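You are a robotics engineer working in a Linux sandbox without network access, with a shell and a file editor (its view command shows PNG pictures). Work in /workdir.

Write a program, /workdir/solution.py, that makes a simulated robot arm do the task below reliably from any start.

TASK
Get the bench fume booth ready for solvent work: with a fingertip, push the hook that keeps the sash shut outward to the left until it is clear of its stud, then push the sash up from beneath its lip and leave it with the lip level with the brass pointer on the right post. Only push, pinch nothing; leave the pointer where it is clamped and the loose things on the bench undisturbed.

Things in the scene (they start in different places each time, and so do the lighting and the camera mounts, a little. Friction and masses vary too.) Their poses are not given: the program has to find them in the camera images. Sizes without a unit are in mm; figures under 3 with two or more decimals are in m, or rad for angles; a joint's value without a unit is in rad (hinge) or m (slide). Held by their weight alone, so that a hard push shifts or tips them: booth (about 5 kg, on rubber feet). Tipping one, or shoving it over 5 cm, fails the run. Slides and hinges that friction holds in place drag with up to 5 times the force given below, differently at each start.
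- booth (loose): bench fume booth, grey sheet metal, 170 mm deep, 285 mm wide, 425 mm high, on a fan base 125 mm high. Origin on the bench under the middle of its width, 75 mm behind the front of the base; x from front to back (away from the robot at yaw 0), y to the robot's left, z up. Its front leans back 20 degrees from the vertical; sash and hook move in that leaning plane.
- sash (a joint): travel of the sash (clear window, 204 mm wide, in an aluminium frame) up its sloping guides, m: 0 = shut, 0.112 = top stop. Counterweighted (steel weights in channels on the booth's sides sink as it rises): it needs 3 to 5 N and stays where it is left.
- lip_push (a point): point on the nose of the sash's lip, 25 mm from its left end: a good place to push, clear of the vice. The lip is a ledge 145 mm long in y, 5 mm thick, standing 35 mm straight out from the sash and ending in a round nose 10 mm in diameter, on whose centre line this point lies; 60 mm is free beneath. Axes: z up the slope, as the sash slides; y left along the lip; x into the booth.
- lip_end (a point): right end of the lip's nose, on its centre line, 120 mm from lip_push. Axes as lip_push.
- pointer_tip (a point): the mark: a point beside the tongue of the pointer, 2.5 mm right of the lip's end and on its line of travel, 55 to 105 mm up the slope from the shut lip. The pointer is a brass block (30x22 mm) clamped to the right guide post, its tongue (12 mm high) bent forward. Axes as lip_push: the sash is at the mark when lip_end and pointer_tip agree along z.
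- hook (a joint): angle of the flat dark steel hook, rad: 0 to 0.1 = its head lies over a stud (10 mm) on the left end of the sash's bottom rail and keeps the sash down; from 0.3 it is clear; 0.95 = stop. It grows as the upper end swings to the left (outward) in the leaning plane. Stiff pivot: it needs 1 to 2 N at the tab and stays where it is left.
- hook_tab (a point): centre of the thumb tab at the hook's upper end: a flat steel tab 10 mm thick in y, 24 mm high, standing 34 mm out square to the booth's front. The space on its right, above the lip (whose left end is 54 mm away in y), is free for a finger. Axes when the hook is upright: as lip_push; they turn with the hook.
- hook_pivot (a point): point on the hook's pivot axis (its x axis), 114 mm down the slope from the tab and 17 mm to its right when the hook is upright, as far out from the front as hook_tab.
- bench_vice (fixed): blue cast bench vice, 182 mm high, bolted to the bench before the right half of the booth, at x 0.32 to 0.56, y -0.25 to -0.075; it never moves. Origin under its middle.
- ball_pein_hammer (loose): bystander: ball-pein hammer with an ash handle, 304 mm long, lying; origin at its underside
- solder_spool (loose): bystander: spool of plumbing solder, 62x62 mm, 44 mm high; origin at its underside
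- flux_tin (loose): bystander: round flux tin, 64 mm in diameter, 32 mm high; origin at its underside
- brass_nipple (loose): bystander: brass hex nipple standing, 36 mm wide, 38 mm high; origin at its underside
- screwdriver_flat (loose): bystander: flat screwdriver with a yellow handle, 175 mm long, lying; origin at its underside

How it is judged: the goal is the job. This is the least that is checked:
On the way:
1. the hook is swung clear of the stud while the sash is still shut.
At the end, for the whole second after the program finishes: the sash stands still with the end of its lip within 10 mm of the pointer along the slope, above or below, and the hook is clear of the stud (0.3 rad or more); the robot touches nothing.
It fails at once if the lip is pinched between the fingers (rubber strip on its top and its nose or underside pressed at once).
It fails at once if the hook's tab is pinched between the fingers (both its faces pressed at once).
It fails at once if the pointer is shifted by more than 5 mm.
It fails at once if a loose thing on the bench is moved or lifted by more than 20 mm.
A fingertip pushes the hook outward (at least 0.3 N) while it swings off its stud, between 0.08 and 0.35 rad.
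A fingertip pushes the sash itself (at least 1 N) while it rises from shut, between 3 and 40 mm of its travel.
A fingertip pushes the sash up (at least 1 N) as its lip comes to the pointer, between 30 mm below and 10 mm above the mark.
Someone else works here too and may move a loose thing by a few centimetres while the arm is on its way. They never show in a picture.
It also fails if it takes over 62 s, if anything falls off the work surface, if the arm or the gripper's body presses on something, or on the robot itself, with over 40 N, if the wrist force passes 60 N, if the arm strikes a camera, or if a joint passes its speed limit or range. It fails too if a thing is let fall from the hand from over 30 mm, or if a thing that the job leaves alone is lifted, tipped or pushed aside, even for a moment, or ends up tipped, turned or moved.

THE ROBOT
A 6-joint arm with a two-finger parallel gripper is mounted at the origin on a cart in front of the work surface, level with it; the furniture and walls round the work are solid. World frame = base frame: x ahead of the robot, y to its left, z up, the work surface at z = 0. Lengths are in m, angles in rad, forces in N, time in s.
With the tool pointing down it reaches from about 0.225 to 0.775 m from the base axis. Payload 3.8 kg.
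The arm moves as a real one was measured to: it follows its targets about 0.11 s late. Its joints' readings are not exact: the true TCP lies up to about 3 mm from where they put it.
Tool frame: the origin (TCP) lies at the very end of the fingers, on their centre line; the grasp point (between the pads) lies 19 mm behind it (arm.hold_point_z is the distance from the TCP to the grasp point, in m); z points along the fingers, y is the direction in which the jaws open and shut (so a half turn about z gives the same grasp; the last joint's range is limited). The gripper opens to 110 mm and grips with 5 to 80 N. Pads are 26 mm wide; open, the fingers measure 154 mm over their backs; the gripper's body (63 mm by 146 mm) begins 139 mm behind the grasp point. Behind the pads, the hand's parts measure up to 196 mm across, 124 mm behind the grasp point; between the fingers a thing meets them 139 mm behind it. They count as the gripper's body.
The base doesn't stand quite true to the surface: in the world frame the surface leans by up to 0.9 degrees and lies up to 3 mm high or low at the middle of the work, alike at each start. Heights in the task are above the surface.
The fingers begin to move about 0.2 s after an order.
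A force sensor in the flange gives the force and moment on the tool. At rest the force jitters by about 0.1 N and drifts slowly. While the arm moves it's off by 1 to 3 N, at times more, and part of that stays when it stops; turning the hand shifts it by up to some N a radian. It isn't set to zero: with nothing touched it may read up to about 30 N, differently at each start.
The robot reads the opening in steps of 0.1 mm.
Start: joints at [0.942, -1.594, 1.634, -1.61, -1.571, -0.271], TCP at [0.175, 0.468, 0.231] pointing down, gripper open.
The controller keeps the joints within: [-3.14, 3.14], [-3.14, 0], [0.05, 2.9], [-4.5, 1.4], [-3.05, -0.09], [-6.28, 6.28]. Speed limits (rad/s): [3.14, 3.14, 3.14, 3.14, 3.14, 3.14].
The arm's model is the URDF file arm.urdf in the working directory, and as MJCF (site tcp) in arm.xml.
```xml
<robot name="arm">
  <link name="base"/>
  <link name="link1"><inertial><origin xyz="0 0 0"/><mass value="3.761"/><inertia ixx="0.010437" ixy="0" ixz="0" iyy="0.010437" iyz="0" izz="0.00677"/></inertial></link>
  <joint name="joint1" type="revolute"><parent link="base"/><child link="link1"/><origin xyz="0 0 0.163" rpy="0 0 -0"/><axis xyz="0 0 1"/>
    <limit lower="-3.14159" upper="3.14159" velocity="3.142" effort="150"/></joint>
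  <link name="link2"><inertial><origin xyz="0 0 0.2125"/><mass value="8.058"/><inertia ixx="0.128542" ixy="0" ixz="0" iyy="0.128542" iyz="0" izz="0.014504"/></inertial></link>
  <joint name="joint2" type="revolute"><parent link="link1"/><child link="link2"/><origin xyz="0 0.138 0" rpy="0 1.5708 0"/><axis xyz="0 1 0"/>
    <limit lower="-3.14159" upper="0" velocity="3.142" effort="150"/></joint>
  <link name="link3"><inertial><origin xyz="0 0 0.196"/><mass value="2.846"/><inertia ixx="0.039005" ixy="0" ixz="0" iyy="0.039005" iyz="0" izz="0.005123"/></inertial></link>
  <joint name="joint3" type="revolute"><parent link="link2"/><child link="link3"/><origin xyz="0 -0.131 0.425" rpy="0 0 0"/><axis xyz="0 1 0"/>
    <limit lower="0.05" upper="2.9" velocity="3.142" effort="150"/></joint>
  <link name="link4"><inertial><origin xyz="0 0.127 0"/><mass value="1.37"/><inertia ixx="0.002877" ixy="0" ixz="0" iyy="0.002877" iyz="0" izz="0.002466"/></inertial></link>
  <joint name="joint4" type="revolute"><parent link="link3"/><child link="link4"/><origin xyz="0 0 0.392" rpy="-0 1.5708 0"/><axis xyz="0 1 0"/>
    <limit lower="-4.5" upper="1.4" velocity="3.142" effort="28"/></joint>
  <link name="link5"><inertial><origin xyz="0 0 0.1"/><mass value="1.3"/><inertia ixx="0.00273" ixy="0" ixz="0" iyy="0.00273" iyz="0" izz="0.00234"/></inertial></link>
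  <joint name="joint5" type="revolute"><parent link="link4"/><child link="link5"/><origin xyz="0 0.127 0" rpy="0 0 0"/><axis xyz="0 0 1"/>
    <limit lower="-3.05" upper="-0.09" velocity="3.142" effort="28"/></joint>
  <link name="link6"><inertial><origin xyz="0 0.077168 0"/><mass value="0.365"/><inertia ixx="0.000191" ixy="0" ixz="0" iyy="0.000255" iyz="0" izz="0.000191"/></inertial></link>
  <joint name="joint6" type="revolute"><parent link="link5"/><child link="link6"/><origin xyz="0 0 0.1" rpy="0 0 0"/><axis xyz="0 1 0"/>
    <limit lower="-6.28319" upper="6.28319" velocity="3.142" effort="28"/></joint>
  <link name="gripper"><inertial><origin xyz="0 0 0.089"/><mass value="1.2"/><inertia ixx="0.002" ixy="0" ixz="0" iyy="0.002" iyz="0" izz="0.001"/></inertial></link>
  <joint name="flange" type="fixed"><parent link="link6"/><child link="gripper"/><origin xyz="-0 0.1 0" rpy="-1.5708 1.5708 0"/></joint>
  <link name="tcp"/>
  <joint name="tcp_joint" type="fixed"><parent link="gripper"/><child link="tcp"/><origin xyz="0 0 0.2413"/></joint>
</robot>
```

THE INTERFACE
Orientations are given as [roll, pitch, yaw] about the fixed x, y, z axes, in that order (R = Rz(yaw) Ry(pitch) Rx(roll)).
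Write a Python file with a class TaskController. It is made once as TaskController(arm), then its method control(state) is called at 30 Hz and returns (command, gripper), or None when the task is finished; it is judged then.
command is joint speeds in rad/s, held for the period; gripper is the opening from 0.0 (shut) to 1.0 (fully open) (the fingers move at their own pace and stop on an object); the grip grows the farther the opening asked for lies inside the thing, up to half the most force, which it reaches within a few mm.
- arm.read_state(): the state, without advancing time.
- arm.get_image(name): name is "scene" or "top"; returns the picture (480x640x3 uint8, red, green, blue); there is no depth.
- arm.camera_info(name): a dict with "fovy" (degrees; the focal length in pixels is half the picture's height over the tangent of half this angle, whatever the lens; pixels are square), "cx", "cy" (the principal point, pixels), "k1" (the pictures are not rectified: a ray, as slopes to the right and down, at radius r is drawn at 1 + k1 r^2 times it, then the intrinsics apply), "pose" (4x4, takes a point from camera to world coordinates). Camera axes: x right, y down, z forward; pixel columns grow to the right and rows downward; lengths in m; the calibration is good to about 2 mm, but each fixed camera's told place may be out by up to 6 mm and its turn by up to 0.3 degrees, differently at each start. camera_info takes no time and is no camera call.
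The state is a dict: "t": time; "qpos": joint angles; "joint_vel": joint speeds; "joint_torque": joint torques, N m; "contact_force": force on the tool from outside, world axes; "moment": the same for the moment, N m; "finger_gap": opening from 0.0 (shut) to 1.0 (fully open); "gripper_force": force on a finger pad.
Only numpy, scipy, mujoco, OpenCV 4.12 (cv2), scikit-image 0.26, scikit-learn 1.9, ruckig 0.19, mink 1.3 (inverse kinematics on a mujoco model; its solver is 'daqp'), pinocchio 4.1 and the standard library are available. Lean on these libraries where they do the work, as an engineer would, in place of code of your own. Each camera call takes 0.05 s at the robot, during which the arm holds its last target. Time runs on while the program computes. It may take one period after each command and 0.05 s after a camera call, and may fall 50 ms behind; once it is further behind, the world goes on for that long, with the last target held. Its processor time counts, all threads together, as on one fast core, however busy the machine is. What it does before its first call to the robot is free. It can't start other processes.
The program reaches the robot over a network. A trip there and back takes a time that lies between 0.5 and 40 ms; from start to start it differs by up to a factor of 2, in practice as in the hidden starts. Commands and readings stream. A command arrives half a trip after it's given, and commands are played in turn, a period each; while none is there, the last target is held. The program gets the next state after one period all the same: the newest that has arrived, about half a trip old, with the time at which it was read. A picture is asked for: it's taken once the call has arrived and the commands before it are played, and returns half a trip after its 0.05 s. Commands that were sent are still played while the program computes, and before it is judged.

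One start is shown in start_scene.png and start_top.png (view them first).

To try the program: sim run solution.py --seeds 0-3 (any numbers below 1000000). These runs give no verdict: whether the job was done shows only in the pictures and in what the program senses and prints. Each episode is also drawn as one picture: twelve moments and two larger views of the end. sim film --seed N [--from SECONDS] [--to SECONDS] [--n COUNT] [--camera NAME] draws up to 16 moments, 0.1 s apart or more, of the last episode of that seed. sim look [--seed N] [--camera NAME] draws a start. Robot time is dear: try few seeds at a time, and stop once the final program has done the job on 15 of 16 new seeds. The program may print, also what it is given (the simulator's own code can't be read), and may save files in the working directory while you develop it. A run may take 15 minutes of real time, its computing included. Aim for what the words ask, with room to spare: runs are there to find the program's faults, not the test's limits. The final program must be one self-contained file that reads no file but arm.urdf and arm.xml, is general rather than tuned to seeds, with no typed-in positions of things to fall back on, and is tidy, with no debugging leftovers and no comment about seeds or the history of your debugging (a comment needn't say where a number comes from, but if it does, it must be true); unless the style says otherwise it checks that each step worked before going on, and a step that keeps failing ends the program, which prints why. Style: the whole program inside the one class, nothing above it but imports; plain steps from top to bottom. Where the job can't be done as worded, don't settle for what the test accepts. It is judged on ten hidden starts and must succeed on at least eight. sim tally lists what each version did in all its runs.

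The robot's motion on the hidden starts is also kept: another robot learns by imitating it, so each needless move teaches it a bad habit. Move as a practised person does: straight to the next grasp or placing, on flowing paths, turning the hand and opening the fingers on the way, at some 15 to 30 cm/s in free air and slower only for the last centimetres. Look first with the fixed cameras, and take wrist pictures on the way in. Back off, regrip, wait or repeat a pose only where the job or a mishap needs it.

View /workdir/start_scene.png

View /workdir/start_top.png

```bash
cd /workdir; ls -la; cat arm.xml; sim --help; sim run --help; sim look --help; sim film --help; nproc
```

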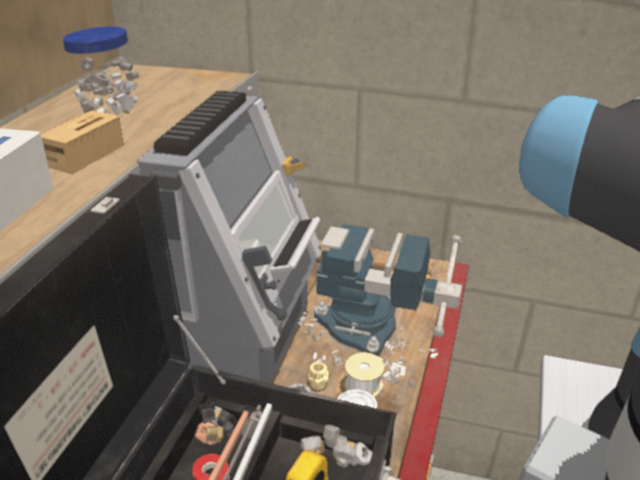

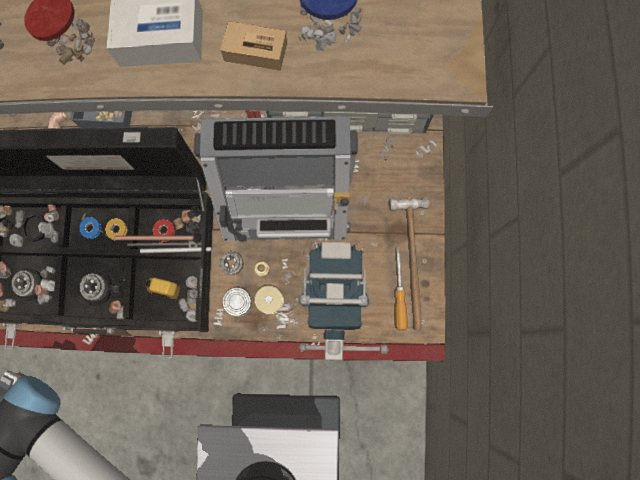

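```text
total 984
drwxr-xr-x  3 agent agent   4096 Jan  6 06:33 .
drwxr-xr-x 23 root  root    4096 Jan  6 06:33 ..
-rw-r--r--  1 agent agent   2853 Jan  1  1970 arm.urdf
-rw-r--r--  1 agent agent   1907 Jan  1  1970 arm.xml
drwxr-xr-x  2 agent agent   4096 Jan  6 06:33 pics
-rw-r--r--  1 agent agent 462630 Jan  1  1970 start_scene.png
-rw-r--r--  1 agent agent 521900 Jan  1  1970 start_top.png
<mujoco model="arm">
  <compiler angle="radian" eulerseq="XYZ"/>
  <worldbody>
    <body name="link1" pos="0 0 0.163" euler="0 0 -0">
      <joint name="joint1" axis="0 0 1" range="-3.14159 3.14159" armature="2.93"/>
      <inertial pos="0 0 0" mass="3.761" fullinertia="0.010437 0.010437 0.00677 0 0 0"/>
      <body name="link2" pos="0 0.138 0" euler="0 1.5708 0">
        <joint name="joint2" axis="0 1 0" range="-3.14159 0" armature="2.94"/>
        <inertial pos="0 0 0.2125" mass="8.058" fullinertia="0.128542 0.128542 0.014504 0 0 0"/>
        <body name="link3" pos="0 -0.131 0.425" euler="0 0 0">
          <joint name="joint3" axis="0 1 0" range="0.05 2.9" armature="2.6"/>
          <inertial pos="0 0 0.196" mass="2.846" fullinertia="0.039005 0.039005 0.005123 0 0 0"/>
          <body name="link4" pos="0 0 0.392" euler="-0 1.5708 0">
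            <joint name="joint4" axis="0 1 0" range="-4.5 1.4" armature="0.307"/>
            <inertial pos="0 0.127 0" mass="1.37" fullinertia="0.002877 0.002877 0.002466 0 0 0"/>
            <body name="link5" pos="0 0.127 0" euler="0 0 0">
              <joint name="joint5" axis="0 0 1" range="-3.05 -0.09" armature="0.302"/>
              <inertial pos="0 0 0.1" mass="1.3" fullinertia="0.00273 0.00273 0.00234 0 0 0"/>
              <body name="link6" pos="0 0 0.1" euler="0 0 0">
                <joint name="joint6" axis="0 1 0" range="-6.28319 6.28319" armature="0.292"/>
                <inertial pos="0 0.077168 0" mass="0.365" fullinertia="0.000191 0.000255 0.000191 0 0 0"/>
                <body name="gripper" pos="-0 0.1 0" euler="-1.5708 1.5708 0">
                  <inertial pos="0 0 0.089" mass="1.2" diaginertia="0.002 0.002 0.001"/>
                  <site name="tcp" pos="0 0 0.2413"/>
                </body>
              </body>
            </body>
          </body>
        </body>
      </body>
    </body>
  </worldbody>
</mujoco>usage: sim [-h] {run,look,film,tally} ...

positional arguments:
  {run,look,film,tally}

options:
  -h, --help            show this help message and exit
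usage: sim run [-h] [--seeds SEEDS] [--film] program

positional arguments:
  program

options:
  -h, --help     show this help message and exit
  --seeds SEEDS
  --film
usage: sim look [-h] [--seed SEED] [--camera CAMERA]

options:
  -h, --help       show this help message and exit
  --seed SEED
  --camera CAMERA
usage: sim film [-h] [--seed SEED] [--from START] [--to STOP] [--n N]
                [--camera CAMERA]

options:
  -h, --help       show this help message and exit
  --seed SEED
  --from START
  --to STOP
  --n N
  --camera CAMERA
4
```

```bash
cd /workdir; mkdir -p data; cat > grab.py <<'E'
import numpy as np, pickle, os, time
class TaskController:
    def __init__(s, arm):
        s.arm=arm
    def control(s, st):
        d={'st':st}
        for n in ('scene','top'):
            d[n]=[s.arm.get_image(n) for _ in range(2)]; d[n+'_i']=s.arm.camera_info(n)
        k=len(os.listdir('data'))
        pickle.dump(d,open('data/%03d.pkl'%k,'wb'))
        print(k,d['scene_i'],d['top_i'],st)
        return None
E
time sim run grab.py --seeds 0-3; ls data pics; sim look --seed 5; ls pics
```

```text
seed 0: ran (1.59 s)
  peaks (forces smoothed over 0.04 s; joint_speed as a share of its limit): {'wrist_N': 0.02, 'joint_speed': 0.0}
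  printed:
    2 {'fovy': 42.784153800358986, 'cx': 321.76395309575076, 'cy': 243.6883483141717, 'k1': -0.17725028431920464, 'pose': array([[-0.96281708, -0.12589262,  0.23902787,  0.29147672],
           [-0.26832161,  0.54851332, -0.7919196 ,  0.6685035 ],
           [-0.03141314, -0.82661006, -0.5618977 ,  0.74115158],
           [ 0.        ,  0.        ,  0.        ,  1.        ]])} {'fovy': 40.339278471997396, 'cx': 327.92062787795163, 'cy': 241.03718976362532, 'k1': -0.23247061434228267, 'pose': array([[ 0.00264771, -0.98725726,  0.15911029,  0.35897423],
           [-0.99997213, -0.00150311,  0.00731366, -0.11737634],
           [-0.0069813 , -0.15912522, -0.98723372,  1.47131527],
           [ 0.        ,  0.        ,  0.        ,  1.        ]])} {'t': 0.0, 'qpos': array([ 0.9417  , -1.594296,  1.6338  , -1.610304, -1.5708  , -0.271308]), 'joint_vel': array([ 6.04239289e-04, -4.02798396e-04, -1.24817227e-03, -2.28291632e-04,
           -1.03164588e-03, -5.01233567e-05]), 'joint_torque': array([ 3.12240016e-01, -2.38468499e+01, -2.45176076e+01, -2.84533033e+00,
           -6.53184795e-03,  2.17307158e-02]), 'contact_force': array([ 2.2951729 ,  4.06433418, -6.78562489]), 'moment': array([ 0.17716553, -0.02562806,  0.04517771]), 'gripper_force': 0.0, 'finger_gap': 1.0000180995475114}
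seed 1: ran (1.57 s)
  peaks (forces smoothed over 0.04 s; joint_speed as a share of its limit): {'wrist_N': 0.02, 'joint_speed': 0.0}
  printed:
    1 {'fovy': 42.784153800358986, 'cx': 321.76395309575076, 'cy': 243.6883483141717, 'k1': -0.17725028431920464, 'pose': array([[-0.94906307, -0.16689489,  0.26725528,  0.30762133],
           [-0.31469883,  0.54412639, -0.77774747,  0.68686255],
           [-0.01561857, -0.82223632, -0.56893188,  0.74413952],
           [ 0.        ,  0.        ,  0.        ,  1.        ]])} {'fovy': 40.339278471997396, 'cx': 327.92062787795163, 'cy': 241.03718976362532, 'k1': -0.23247061434228267, 'pose': array([[-0.01916726, -0.99068968,  0.13478343,  0.35879291],
           [-0.99980347,  0.01967469,  0.00243368, -0.12802561],
           [-0.00506285, -0.1347103 , -0.99087209,  1.46673235],
           [ 0.        ,  0.        ,  0.        ,  1.        ]])} {'t': 0.0, 'qpos': array([ 0.9417  , -1.594296,  1.6338  , -1.610304, -1.5708  , -0.271296]), 'joint_vel': array([-0.00032916,  0.00025518, -0.00104909,  0.0002773 ,  0.00156572,
            0.00112761]), 'joint_torque': array([  0.32401191, -23.91803445, -24.49074009,  -2.8372686 ,
             0.05345508,   0.05056863]), 'contact_force': array([ 0.50938252, -4.12204617, -1.75644018]), 'moment': array([ 0.00770802, -0.01651648,  0.05040164]), 'gripper_force': 0.0, 'finger_gap': 1.0000180995475114}
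seed 2: ran (1.56 s)
  peaks (forces smoothed over 0.04 s; joint_speed as a share of its limit): {'wrist_N': 0.02, 'joint_speed': 0.0}
  printed:
    3 {'fovy': 42.784153800358986, 'cx': 321.76395309575076, 'cy': 243.6883483141717, 'k1': -0.17725028431920464, 'pose': array([[-0.95244201, -0.16672646,  0.25506177,  0.28673151],
           [-0.30458572,  0.54573291, -0.78064277,  0.66812542],
           [-0.0090418 , -0.82120514, -0.57056145,  0.74969659],
           [ 0.        ,  0.        ,  0.        ,  1.        ]])} {'fovy': 40.339278471997396, 'cx': 327.92062787795163, 'cy': 241.03718976362532, 'k1': -0.23247061434228267, 'pose': array([[-0.02905576, -0.98747301,  0.1550897 ,  0.3447954 ],
           [-0.99944173,  0.03125993,  0.01179181, -0.13581243],
           [-0.01649219, -0.1546605 , -0.98783001,  1.4954017 ],
           [ 0.        ,  0.        ,  0.        ,  1.        ]])} {'t': 0.0, 'qpos': array([ 0.9417  , -1.594296,  1.6338  , -1.610304, -1.5708  , -0.271296]), 'joint_vel': array([-0.00049748, -0.00058755,  0.00096187,  0.00082047,  0.00091169,
           -0.00104262]), 'joint_torque': array([ 3.12435029e-01, -2.39658855e+01, -2.45197291e+01, -2.84641251e+00,
           -1.60611612e-03, -3.90866046e-02]), 'contact_force': array([-0.17470634, -1.36735118, -5.88907907]), 'moment': array([-0.02880575, -0.08162182,  0.02061937]), 'gripper_force': 0.0, 'finger_gap': 1.0000180995475114}
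seed 3: ran (1.57 s)
  peaks (forces smoothed over 0.04 s; joint_speed as a share of its limit): {'wrist_N': 0.02, 'joint_speed': 0.0}
  printed:
    0 {'fovy': 42.784153800358986, 'cx': 321.76395309575076, 'cy': 243.6883483141717, 'k1': -0.17725028431920464, 'pose': array([[-0.9497291 , -0.18211744,  0.25465246,  0.29624364],
           [-0.31301153,  0.53625358, -0.78387236,  0.67976179],
           [ 0.00619853, -0.82417555, -0.56630049,  0.75415613],
           [ 0.        ,  0.        ,  0.        ,  1.        ]])} {'fovy': 40.339278471997396, 'cx': 327.92062787795163, 'cy': 241.03718976362532, 'k1': -0.23247061434228267, 'pose': array([[-0.01232527, -0.98978049,  0.14206573,  0.36009266],
           [-0.99983178,  0.01412912,  0.01169553, -0.13619285],
           [-0.01358327, -0.14189768, -0.98978813,  1.49045798],
           [ 0.        ,  0.        ,  0.        ,  1.        ]])} {'t': 0.0, 'qpos': array([ 0.9417  , -1.594296,  1.6338  , -1.610304, -1.5708  , -0.271296]), 'joint_vel': array([-0.00071977,  0.00069165,  0.00025124,  0.00108916, -0.00017283,
           -0.00072565]), 'joint_torque': array([ 2.67000324e-01, -2.40462800e+01, -2.45319587e+01, -2.78551013e+00,
            2.40103750e-02, -7.76808193e-03]), 'contact_force': array([1.99360446, 0.15946162, 0.51329855]), 'moment': array([-0.00599876, -0.0225554 ,  0.016527  ]), 'gripper_force': 0.0, 'finger_gap': 1.0000180995475114}
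4 run
data:
000.pkl
001.pkl
002.pkl
003.pkl

pics:
picture: /workdir/pics/look_1.png
look_1.png

real	0m18.306s
user	0m0.034s
sys	0m0.009s
```

```bash
cd /workdir; cat > viz0.py <<'E'
import pickle,cv2,numpy as np,glob
S=[];T=[]
for f in sorted(glob.glob('data/*.pkl')):
    d=pickle.load(open(f,'rb'))
    a=np.mean(d['scene'],0).astype(np.uint8); b=np.mean(d['top'],0).astype(np.uint8)
    print(np.std(d['scene'][0].astype(float)-d['scene'][1]),np.std(d['top'][0].astype(float)-d['top'][1]))
    S.append(cv2.resize(a[70:400,120:420],None,fx=3,fy=3,interpolation=cv2.INTER_CUBIC))
    T.append(cv2.resize(b[90:290,170:400],None,fx=4,fy=4,interpolation=cv2.INTER_CUBIC))
g=lambda L:np.vstack([np.hstack(L[:2]),np.hstack(L[2:4])])[...,::-1]
cv2.imwrite('pics/s.png',g(S));cv2.imwrite('pics/t.png',g(T))
E
python3 viz0.py; python3 -c "import cv2;print(cv2.imread('pics/look_1.png').shape)"
```

View /workdir/pics/look_1.png

View /workdir/pics/s.png

View /workdir/pics/t.png

```text
2.572404843413431 4.278199174829772
2.5400424693717243 4.25935459617628
2.421825252555025 4.1450632803186656
2.925103891733055 4.275070630793242
(480, 640, 3)
```

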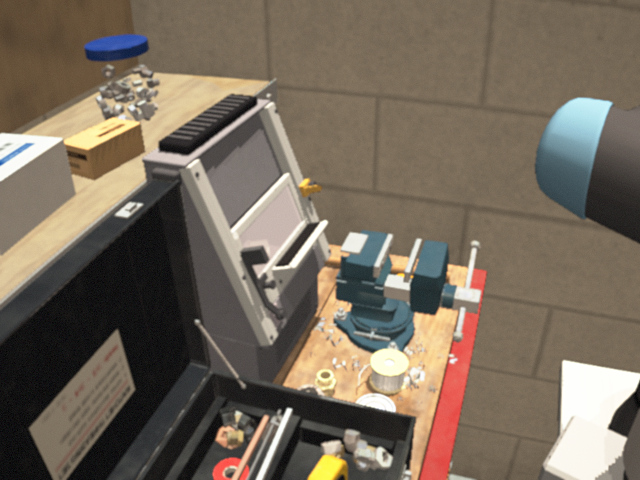

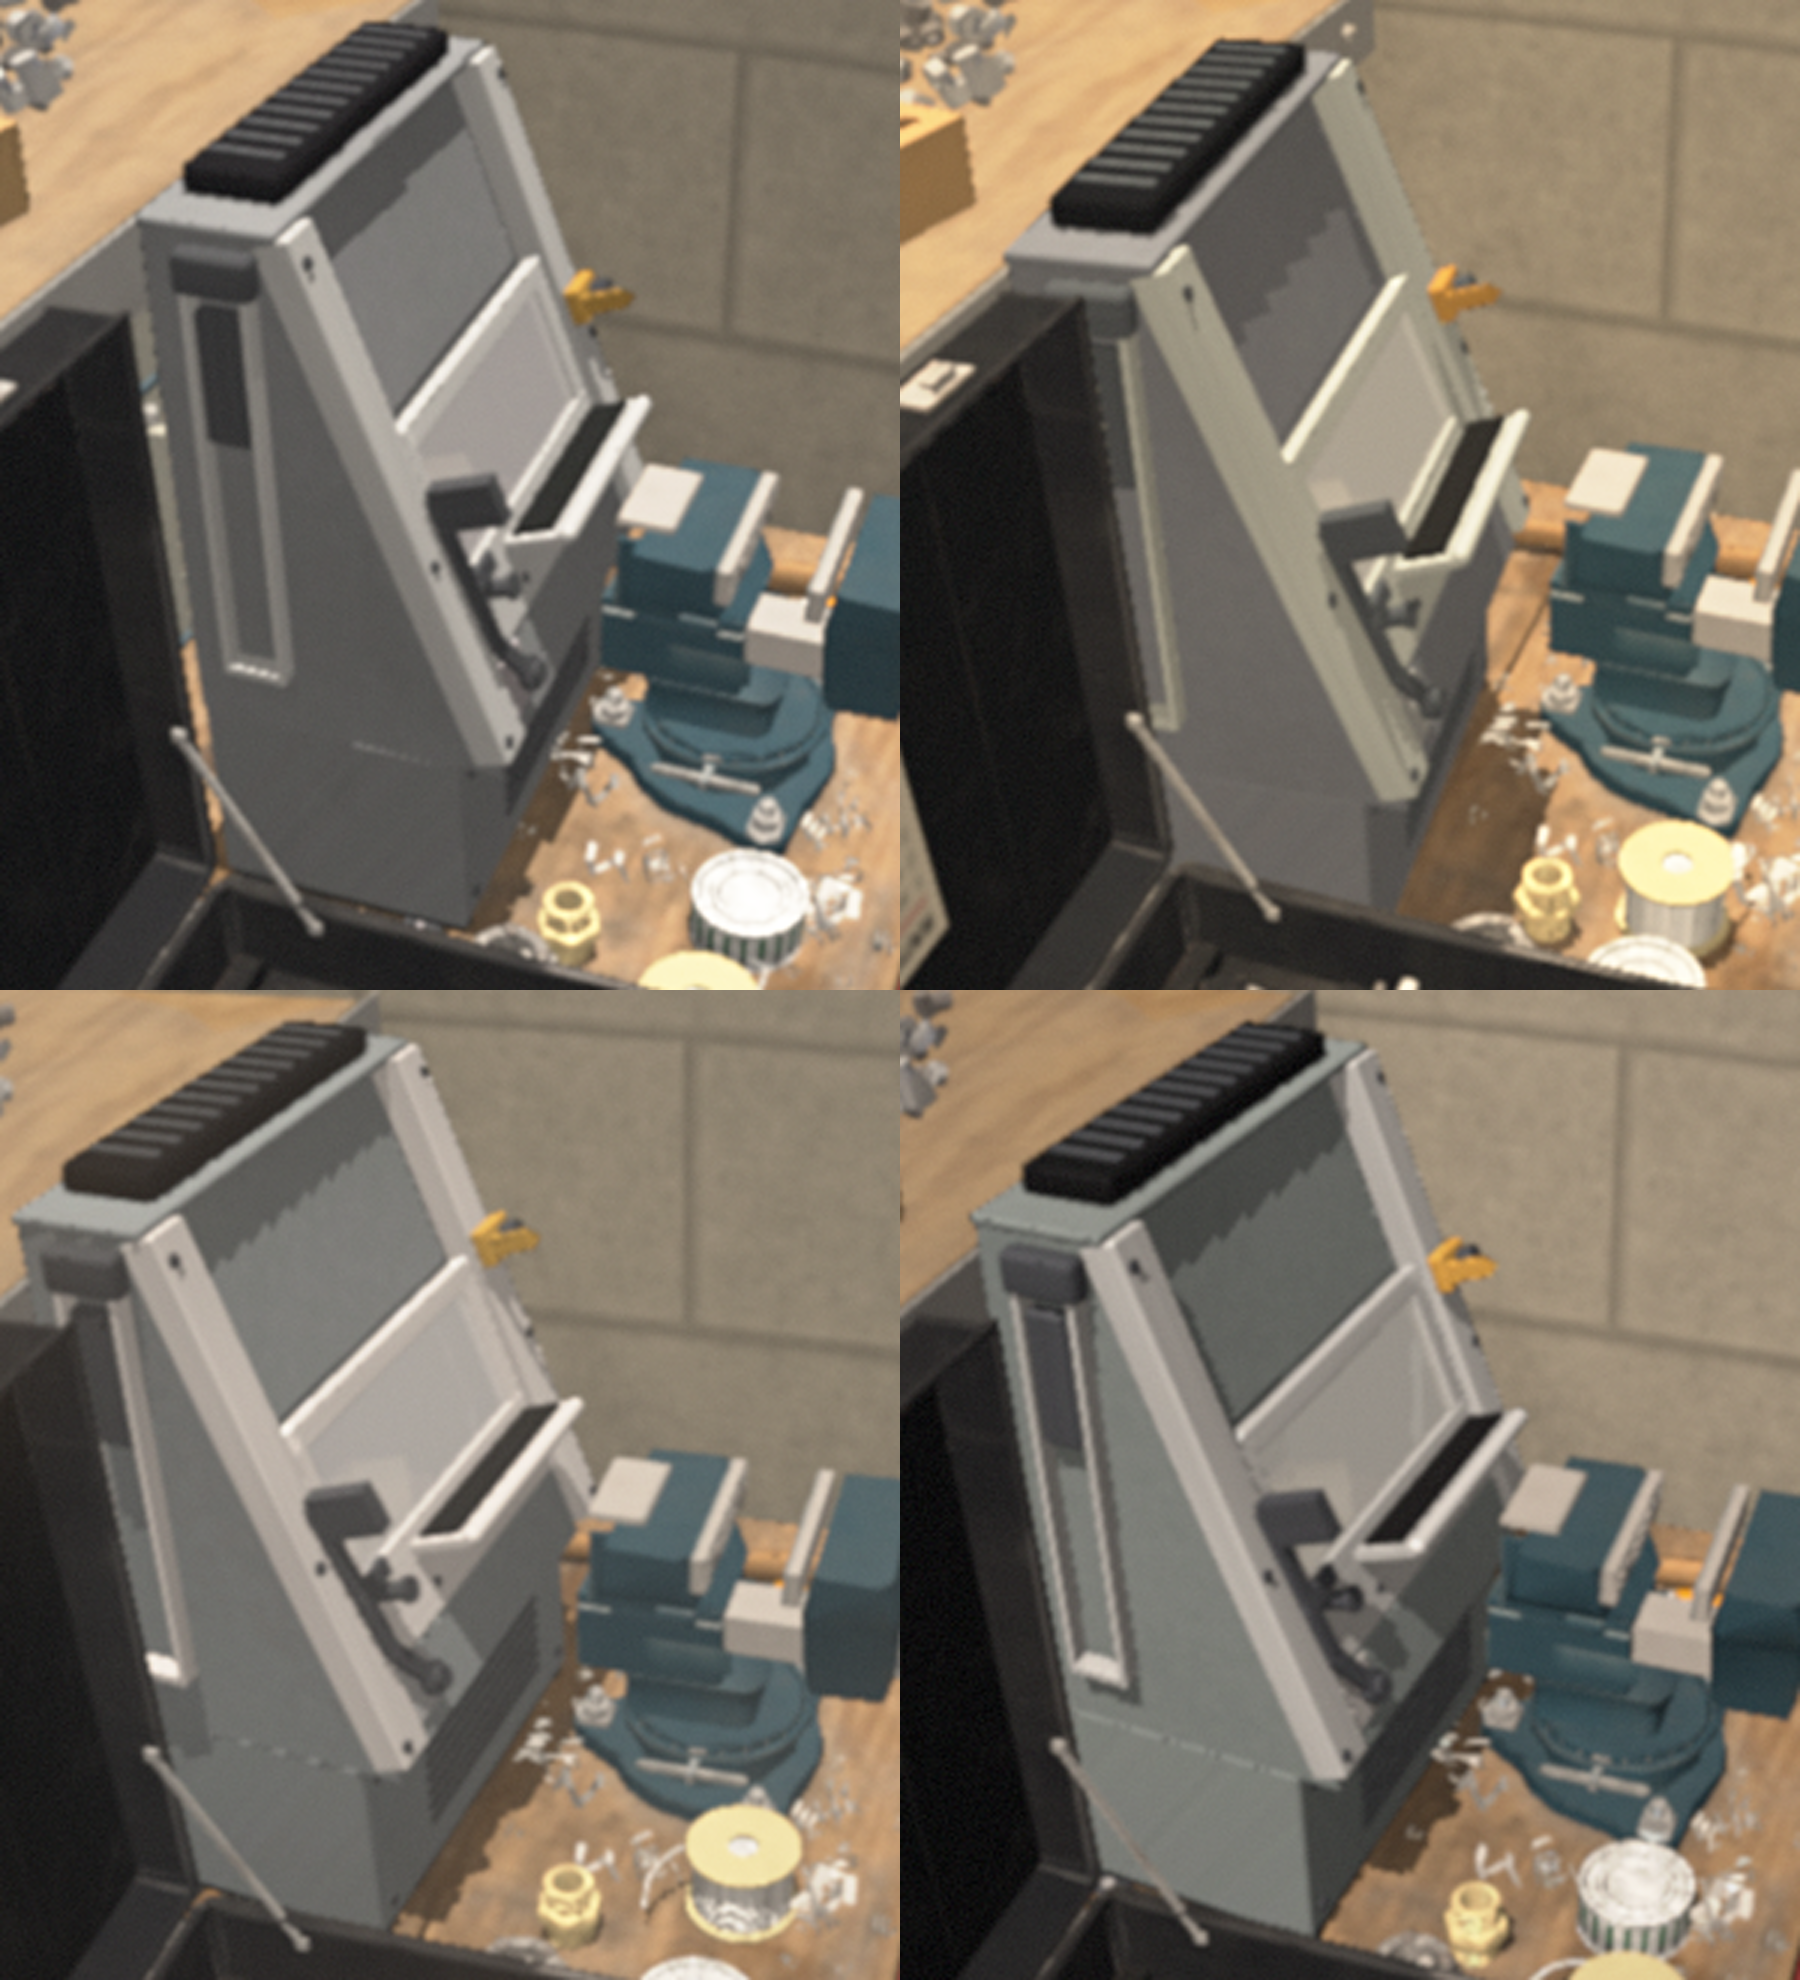

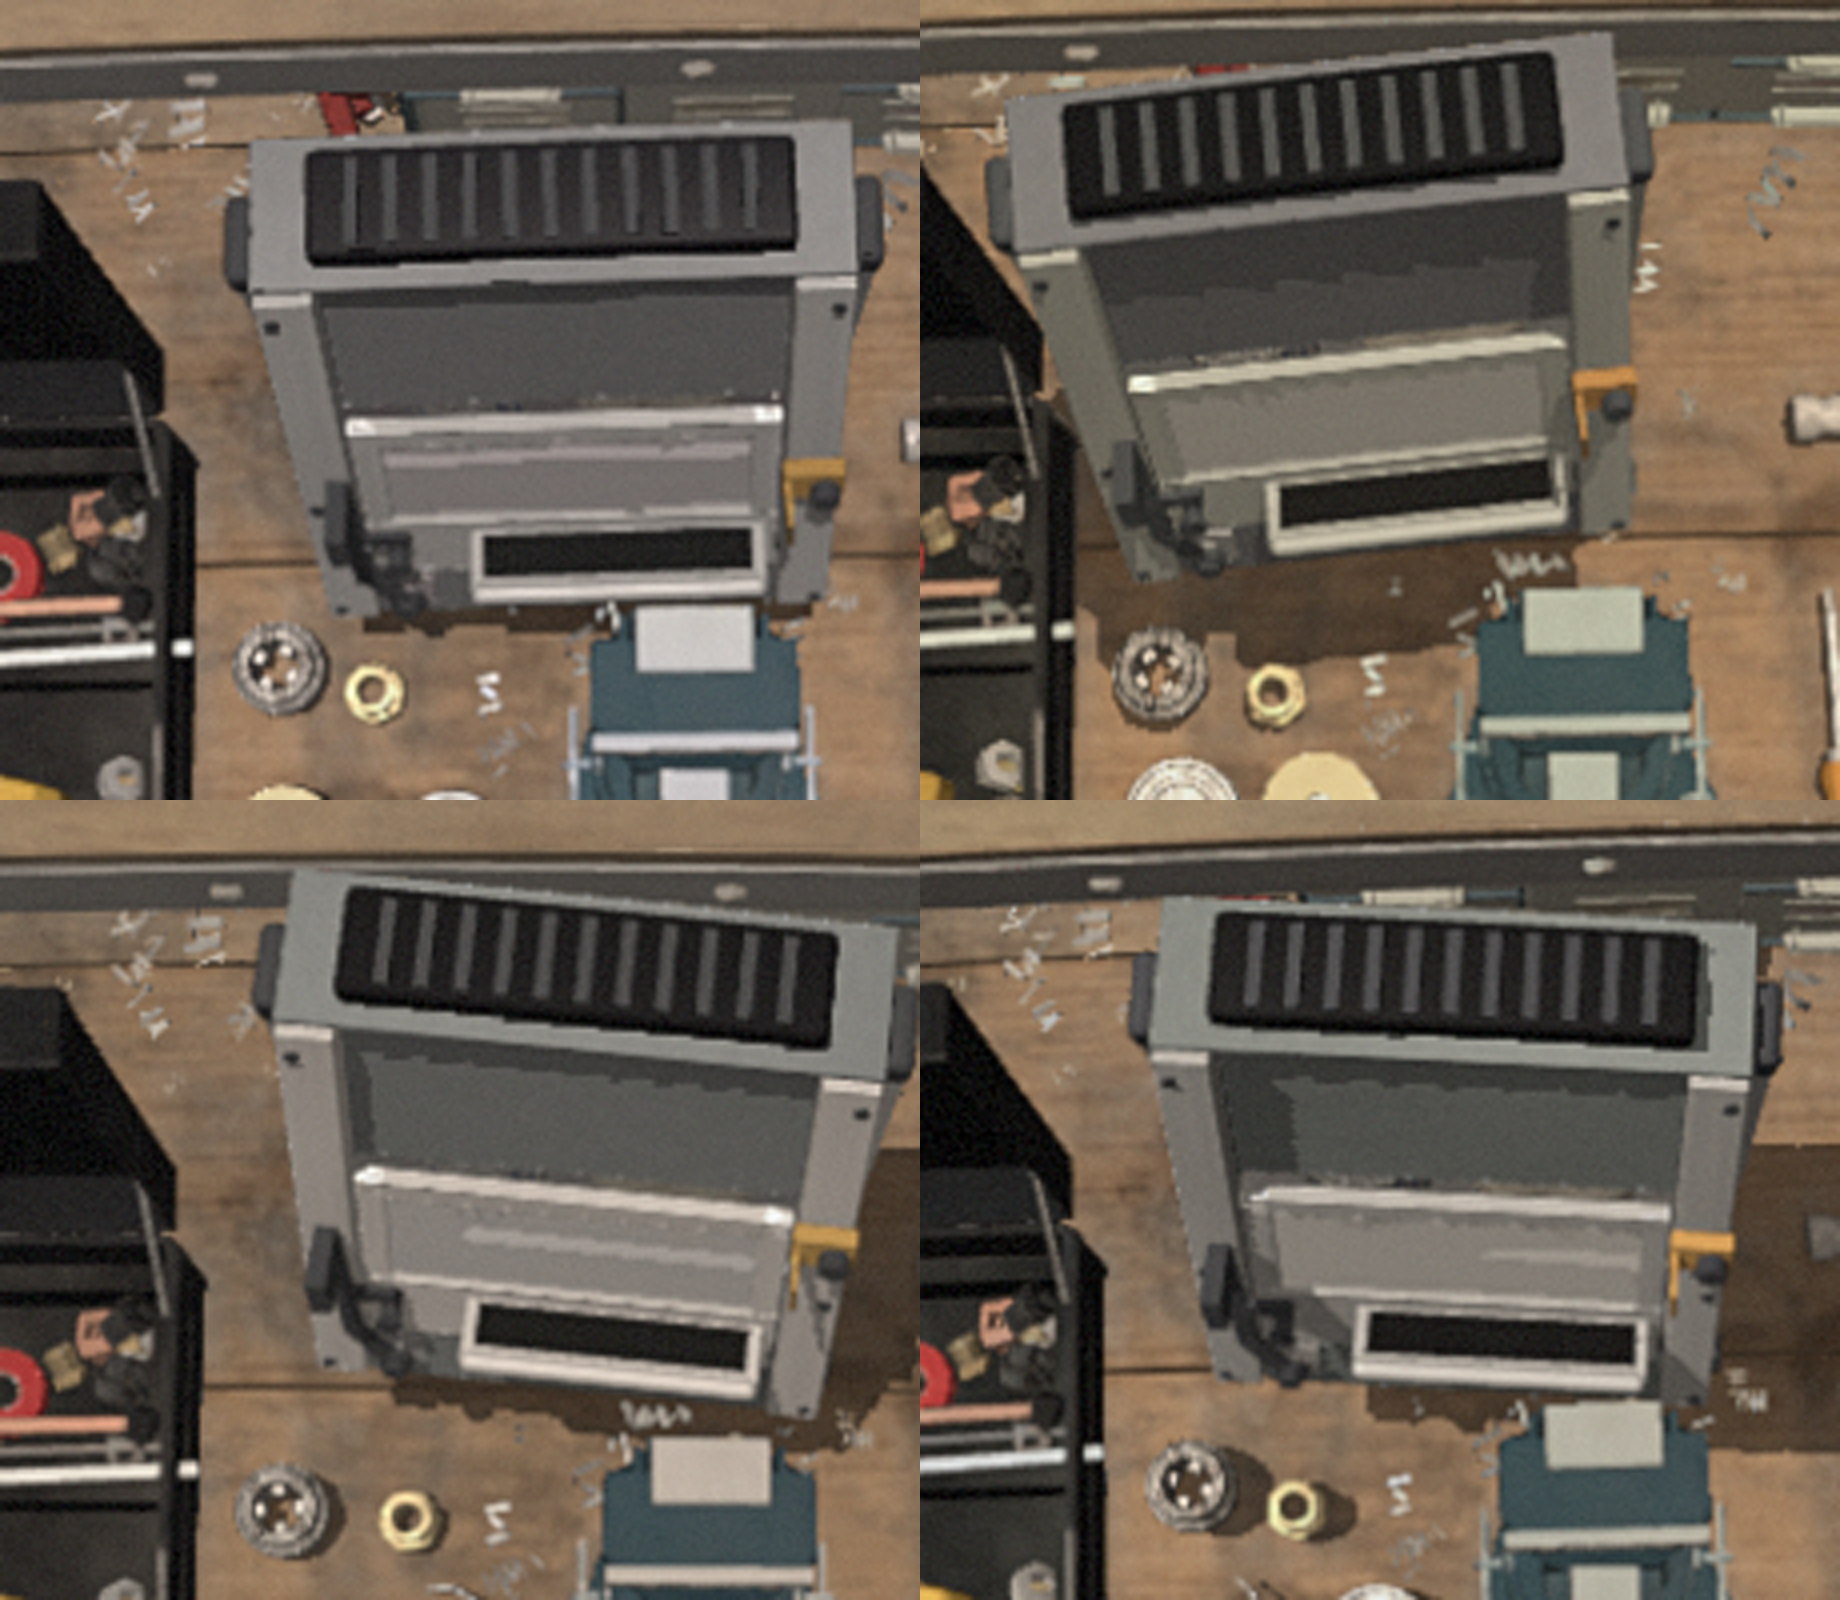

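```bash
cd /workdir; cat > common.py <<'E'
import pickle,cv2,numpy as np,glob
from scipy.optimize import least_squares
from scipy.spatial.transform import Rotation as Rot
def load(i):
    d=pickle.load(open('data/%03d.pkl'%i,'rb'))
    for n in('scene','top'): d[n]=np.mean(d[n],0).astype(np.float32)
    return d
def proj(c,P):
    T=c['pose'];q=(np.atleast_2d(P)-T[:3,3])@T[:3,:3];u=q[:,:2]/q[:,2:]
    f=240/np.tan(np.radians(c['fovy'])/2)
    return u*(1+c['k1']*(u**2).sum(1,keepdims=True))*f+[c['cx'],c['cy']]
def tri(d,s,t):
    r=least_squares(lambda P:np.r_[proj(d['scene_i'],P)[0]-s,proj(d['top_i'],P)[0]-t],[.6,0,.2]);return r.x,r.fun
E
cat > t1.py <<'E'
from common import *
pts={
'scrTL':[(308,265,271,328),(1188,293,1040,287),(174,1261,291,1058),(1135,1268,1169,1083)],
'scrTR':[(503,72,839,310),(1361,88,1613,223),(425,1071,862,1114),(1381,1077,1731,1110)],
'scrBL':[(509,742,342,610),(1414,775,1143,576),(407,1747,329,1362),(1347,1756,1225,1381)],
'stripFL':[(548,527,484,574),(1441,552,1284,529),(454,1532,474,1341),(1402,1541,1366,1352)],
'stripBL':[(514,533,483,534),(1405,558,1280,486),(421,1537,479,1301),(1366,1543,1367,1310)],
'stripBR':[(596,405,751,527),(1467,422,1549,456),(528,1405,749,1331),(1472,1415,1637,1320)],
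'stripFR':[(626,403,752,567),(1503,416,1553,499),(559,1404,744,1372),(1503,1413,1636,1361)],
'topBL':[(138,213,251,141),(1005,258,1006,98),(12,1215,294,870),(972,1215,1163,897)],
'tongue':[(633,296,791,542),(1499,292,1584,454),(539,1239,793,1310),(1496,1266,1673,1314)],
'tab':[(495,477,335,515),(1390,503,1124,478),(369,1484,320,1265),(1321,1491,1214,1278)],
'pivot':[(535,670,407,603),(1432,701,1210,563),(437,1676,398,1366),(1378,1686,1290,1375)],
}
R={}
for i in range(4):
    d=load(i);P={}
    for k,v in pts.items():
        a=np.array(v[i],float);s=(a[:2]-[900*(i%2),990*(i//2)]+.5)/3-.5+[120,70];t=(a[2:]-[920*(i%2),800*(i//2)]+.5)/4-.5+[170,90]
        P[k],r=tri(d,s,t);
        if k in('scrTL','stripFL'):print(i,k,P[k].round(4),r.round(1))
    y=P['scrTL']-P['scrTR'];yaw=np.arctan2(-y[0],y[1]);o=(P['scrTL']+P['scrTR'])/2
    print('yaw',np.degrees(yaw),o)
    for k in P:R.setdefault(k,[]).append(Rot.from_euler('z',-yaw).apply(P[k]-o*[1,1,0])*1000)
for k in R:
    a=np.array(R[k]);b=Rot.from_euler('y',-20,degrees=True).apply(a)
    print(k,a.mean(0).round(1),a.std(0).round(1),b.mean(0).round(1))
    if k=='tongue':print(b.round(1))
E
python3 t1.py
cat > viz1.py <<'E'
from common import *
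d=load(2)
a=d['scene'][90:350,115:335];b=d['top'][100:255,225:405]
g=lambda x,k:cv2.resize((255*(x/255)**.75).astype(np.uint8),None,fx=k,fy=k,interpolation=cv2.INTER_CUBIC)[...,::-1]
cv2.imwrite('pics/s.png',g(d['scene'][130:320,200:330],8));cv2.imwrite('pics/t.png',g(b,8))
E
python3 viz1.py
```

View /workdir/pics/s.png

View /workdir/pics/t.png

```text
0 scrTL [0.6436 0.0334 0.3933] [ 0.8  0.2 -0.4 -1. ]
0 stripFL [ 0.5621 -0.0472  0.219 ] [ 1.   0.2 -0.3 -1.3]
yaw 0.7065751322938748 [ 0.64508255 -0.09004883  0.39357503]
1 scrTL [0.648  0.0916 0.3958] [ 0.9  0.2 -0.4 -1.1]
1 stripFL [0.5729 0.0059 0.2212] [ 1.8  0.3 -0.6 -2.3]
yaw 5.341631073654619 [ 0.65943481 -0.03097588  0.39307734]
2 scrTL [0.6778 0.0357 0.3952] [-2.6 -0.5  1.3  3.3]
2 stripFL [ 0.5865 -0.032   0.2199] [-2.4 -0.3  0.8  3. ]
yaw -5.619973554652783 [ 0.6657879  -0.08635579  0.39374499]
3 scrTL [0.6636 0.0412 0.3869] [-2.2 -0.5  1.2  2.8]
3 stripFL [ 0.5723 -0.0288  0.2114] [-1.6 -0.3  0.6  2. ]
yaw -4.465897337725243 [ 0.6539559  -0.08223712  0.38524611]
scrTL [  0.  123.3 392.8] [0.  0.4 3.5] [-134.3  123.3  369.1]
scrTR [   0.  -123.3  390. ] [0.  0.4 3.9] [-133.4 -123.3  366.5]
scrBL [-88.8 126.2 142.8] [1.5 1.7 4.3] [-132.3  126.2  103.8]
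stripFL [-83.7  45.5 217.9] [1.2 1.2 3.8] [-153.2   45.5  176.1]
stripBL [-63.5  45.7 211.1] [0.8 1.3 3.6] [-131.9   45.7  176.6]
stripBR [-63.9 -87.9 211.3] [1.3 0.9 4.6] [-132.3  -87.9  176.7]
stripFR [-84.2 -87.2 216.8] [1.1 1.1 4.5] [-153.3  -87.2  175. ]
topBL [ 80.1 129.6 408.1] [0.5 0.4 3.3] [-64.3 129.6 410.9]
tongue [ -76.4 -103.6  292.2] [ 3.8  1.  11.8] [-171.7 -103.6  248.4]
[[-171.7 -105.1  233.3]
 [-171.7 -102.3  244.2]
 [-173.2 -103.4  267.4]
 [-170.1 -103.7  248.8]]
tab [-73.5 109.6 287.2] [0.6 2.5 4.2] [-167.3  109.6  244.8]
pivot [-88.9  89.2 159.5] [1.4 1.5 4.1] [-138.1   89.2  119.5]
```

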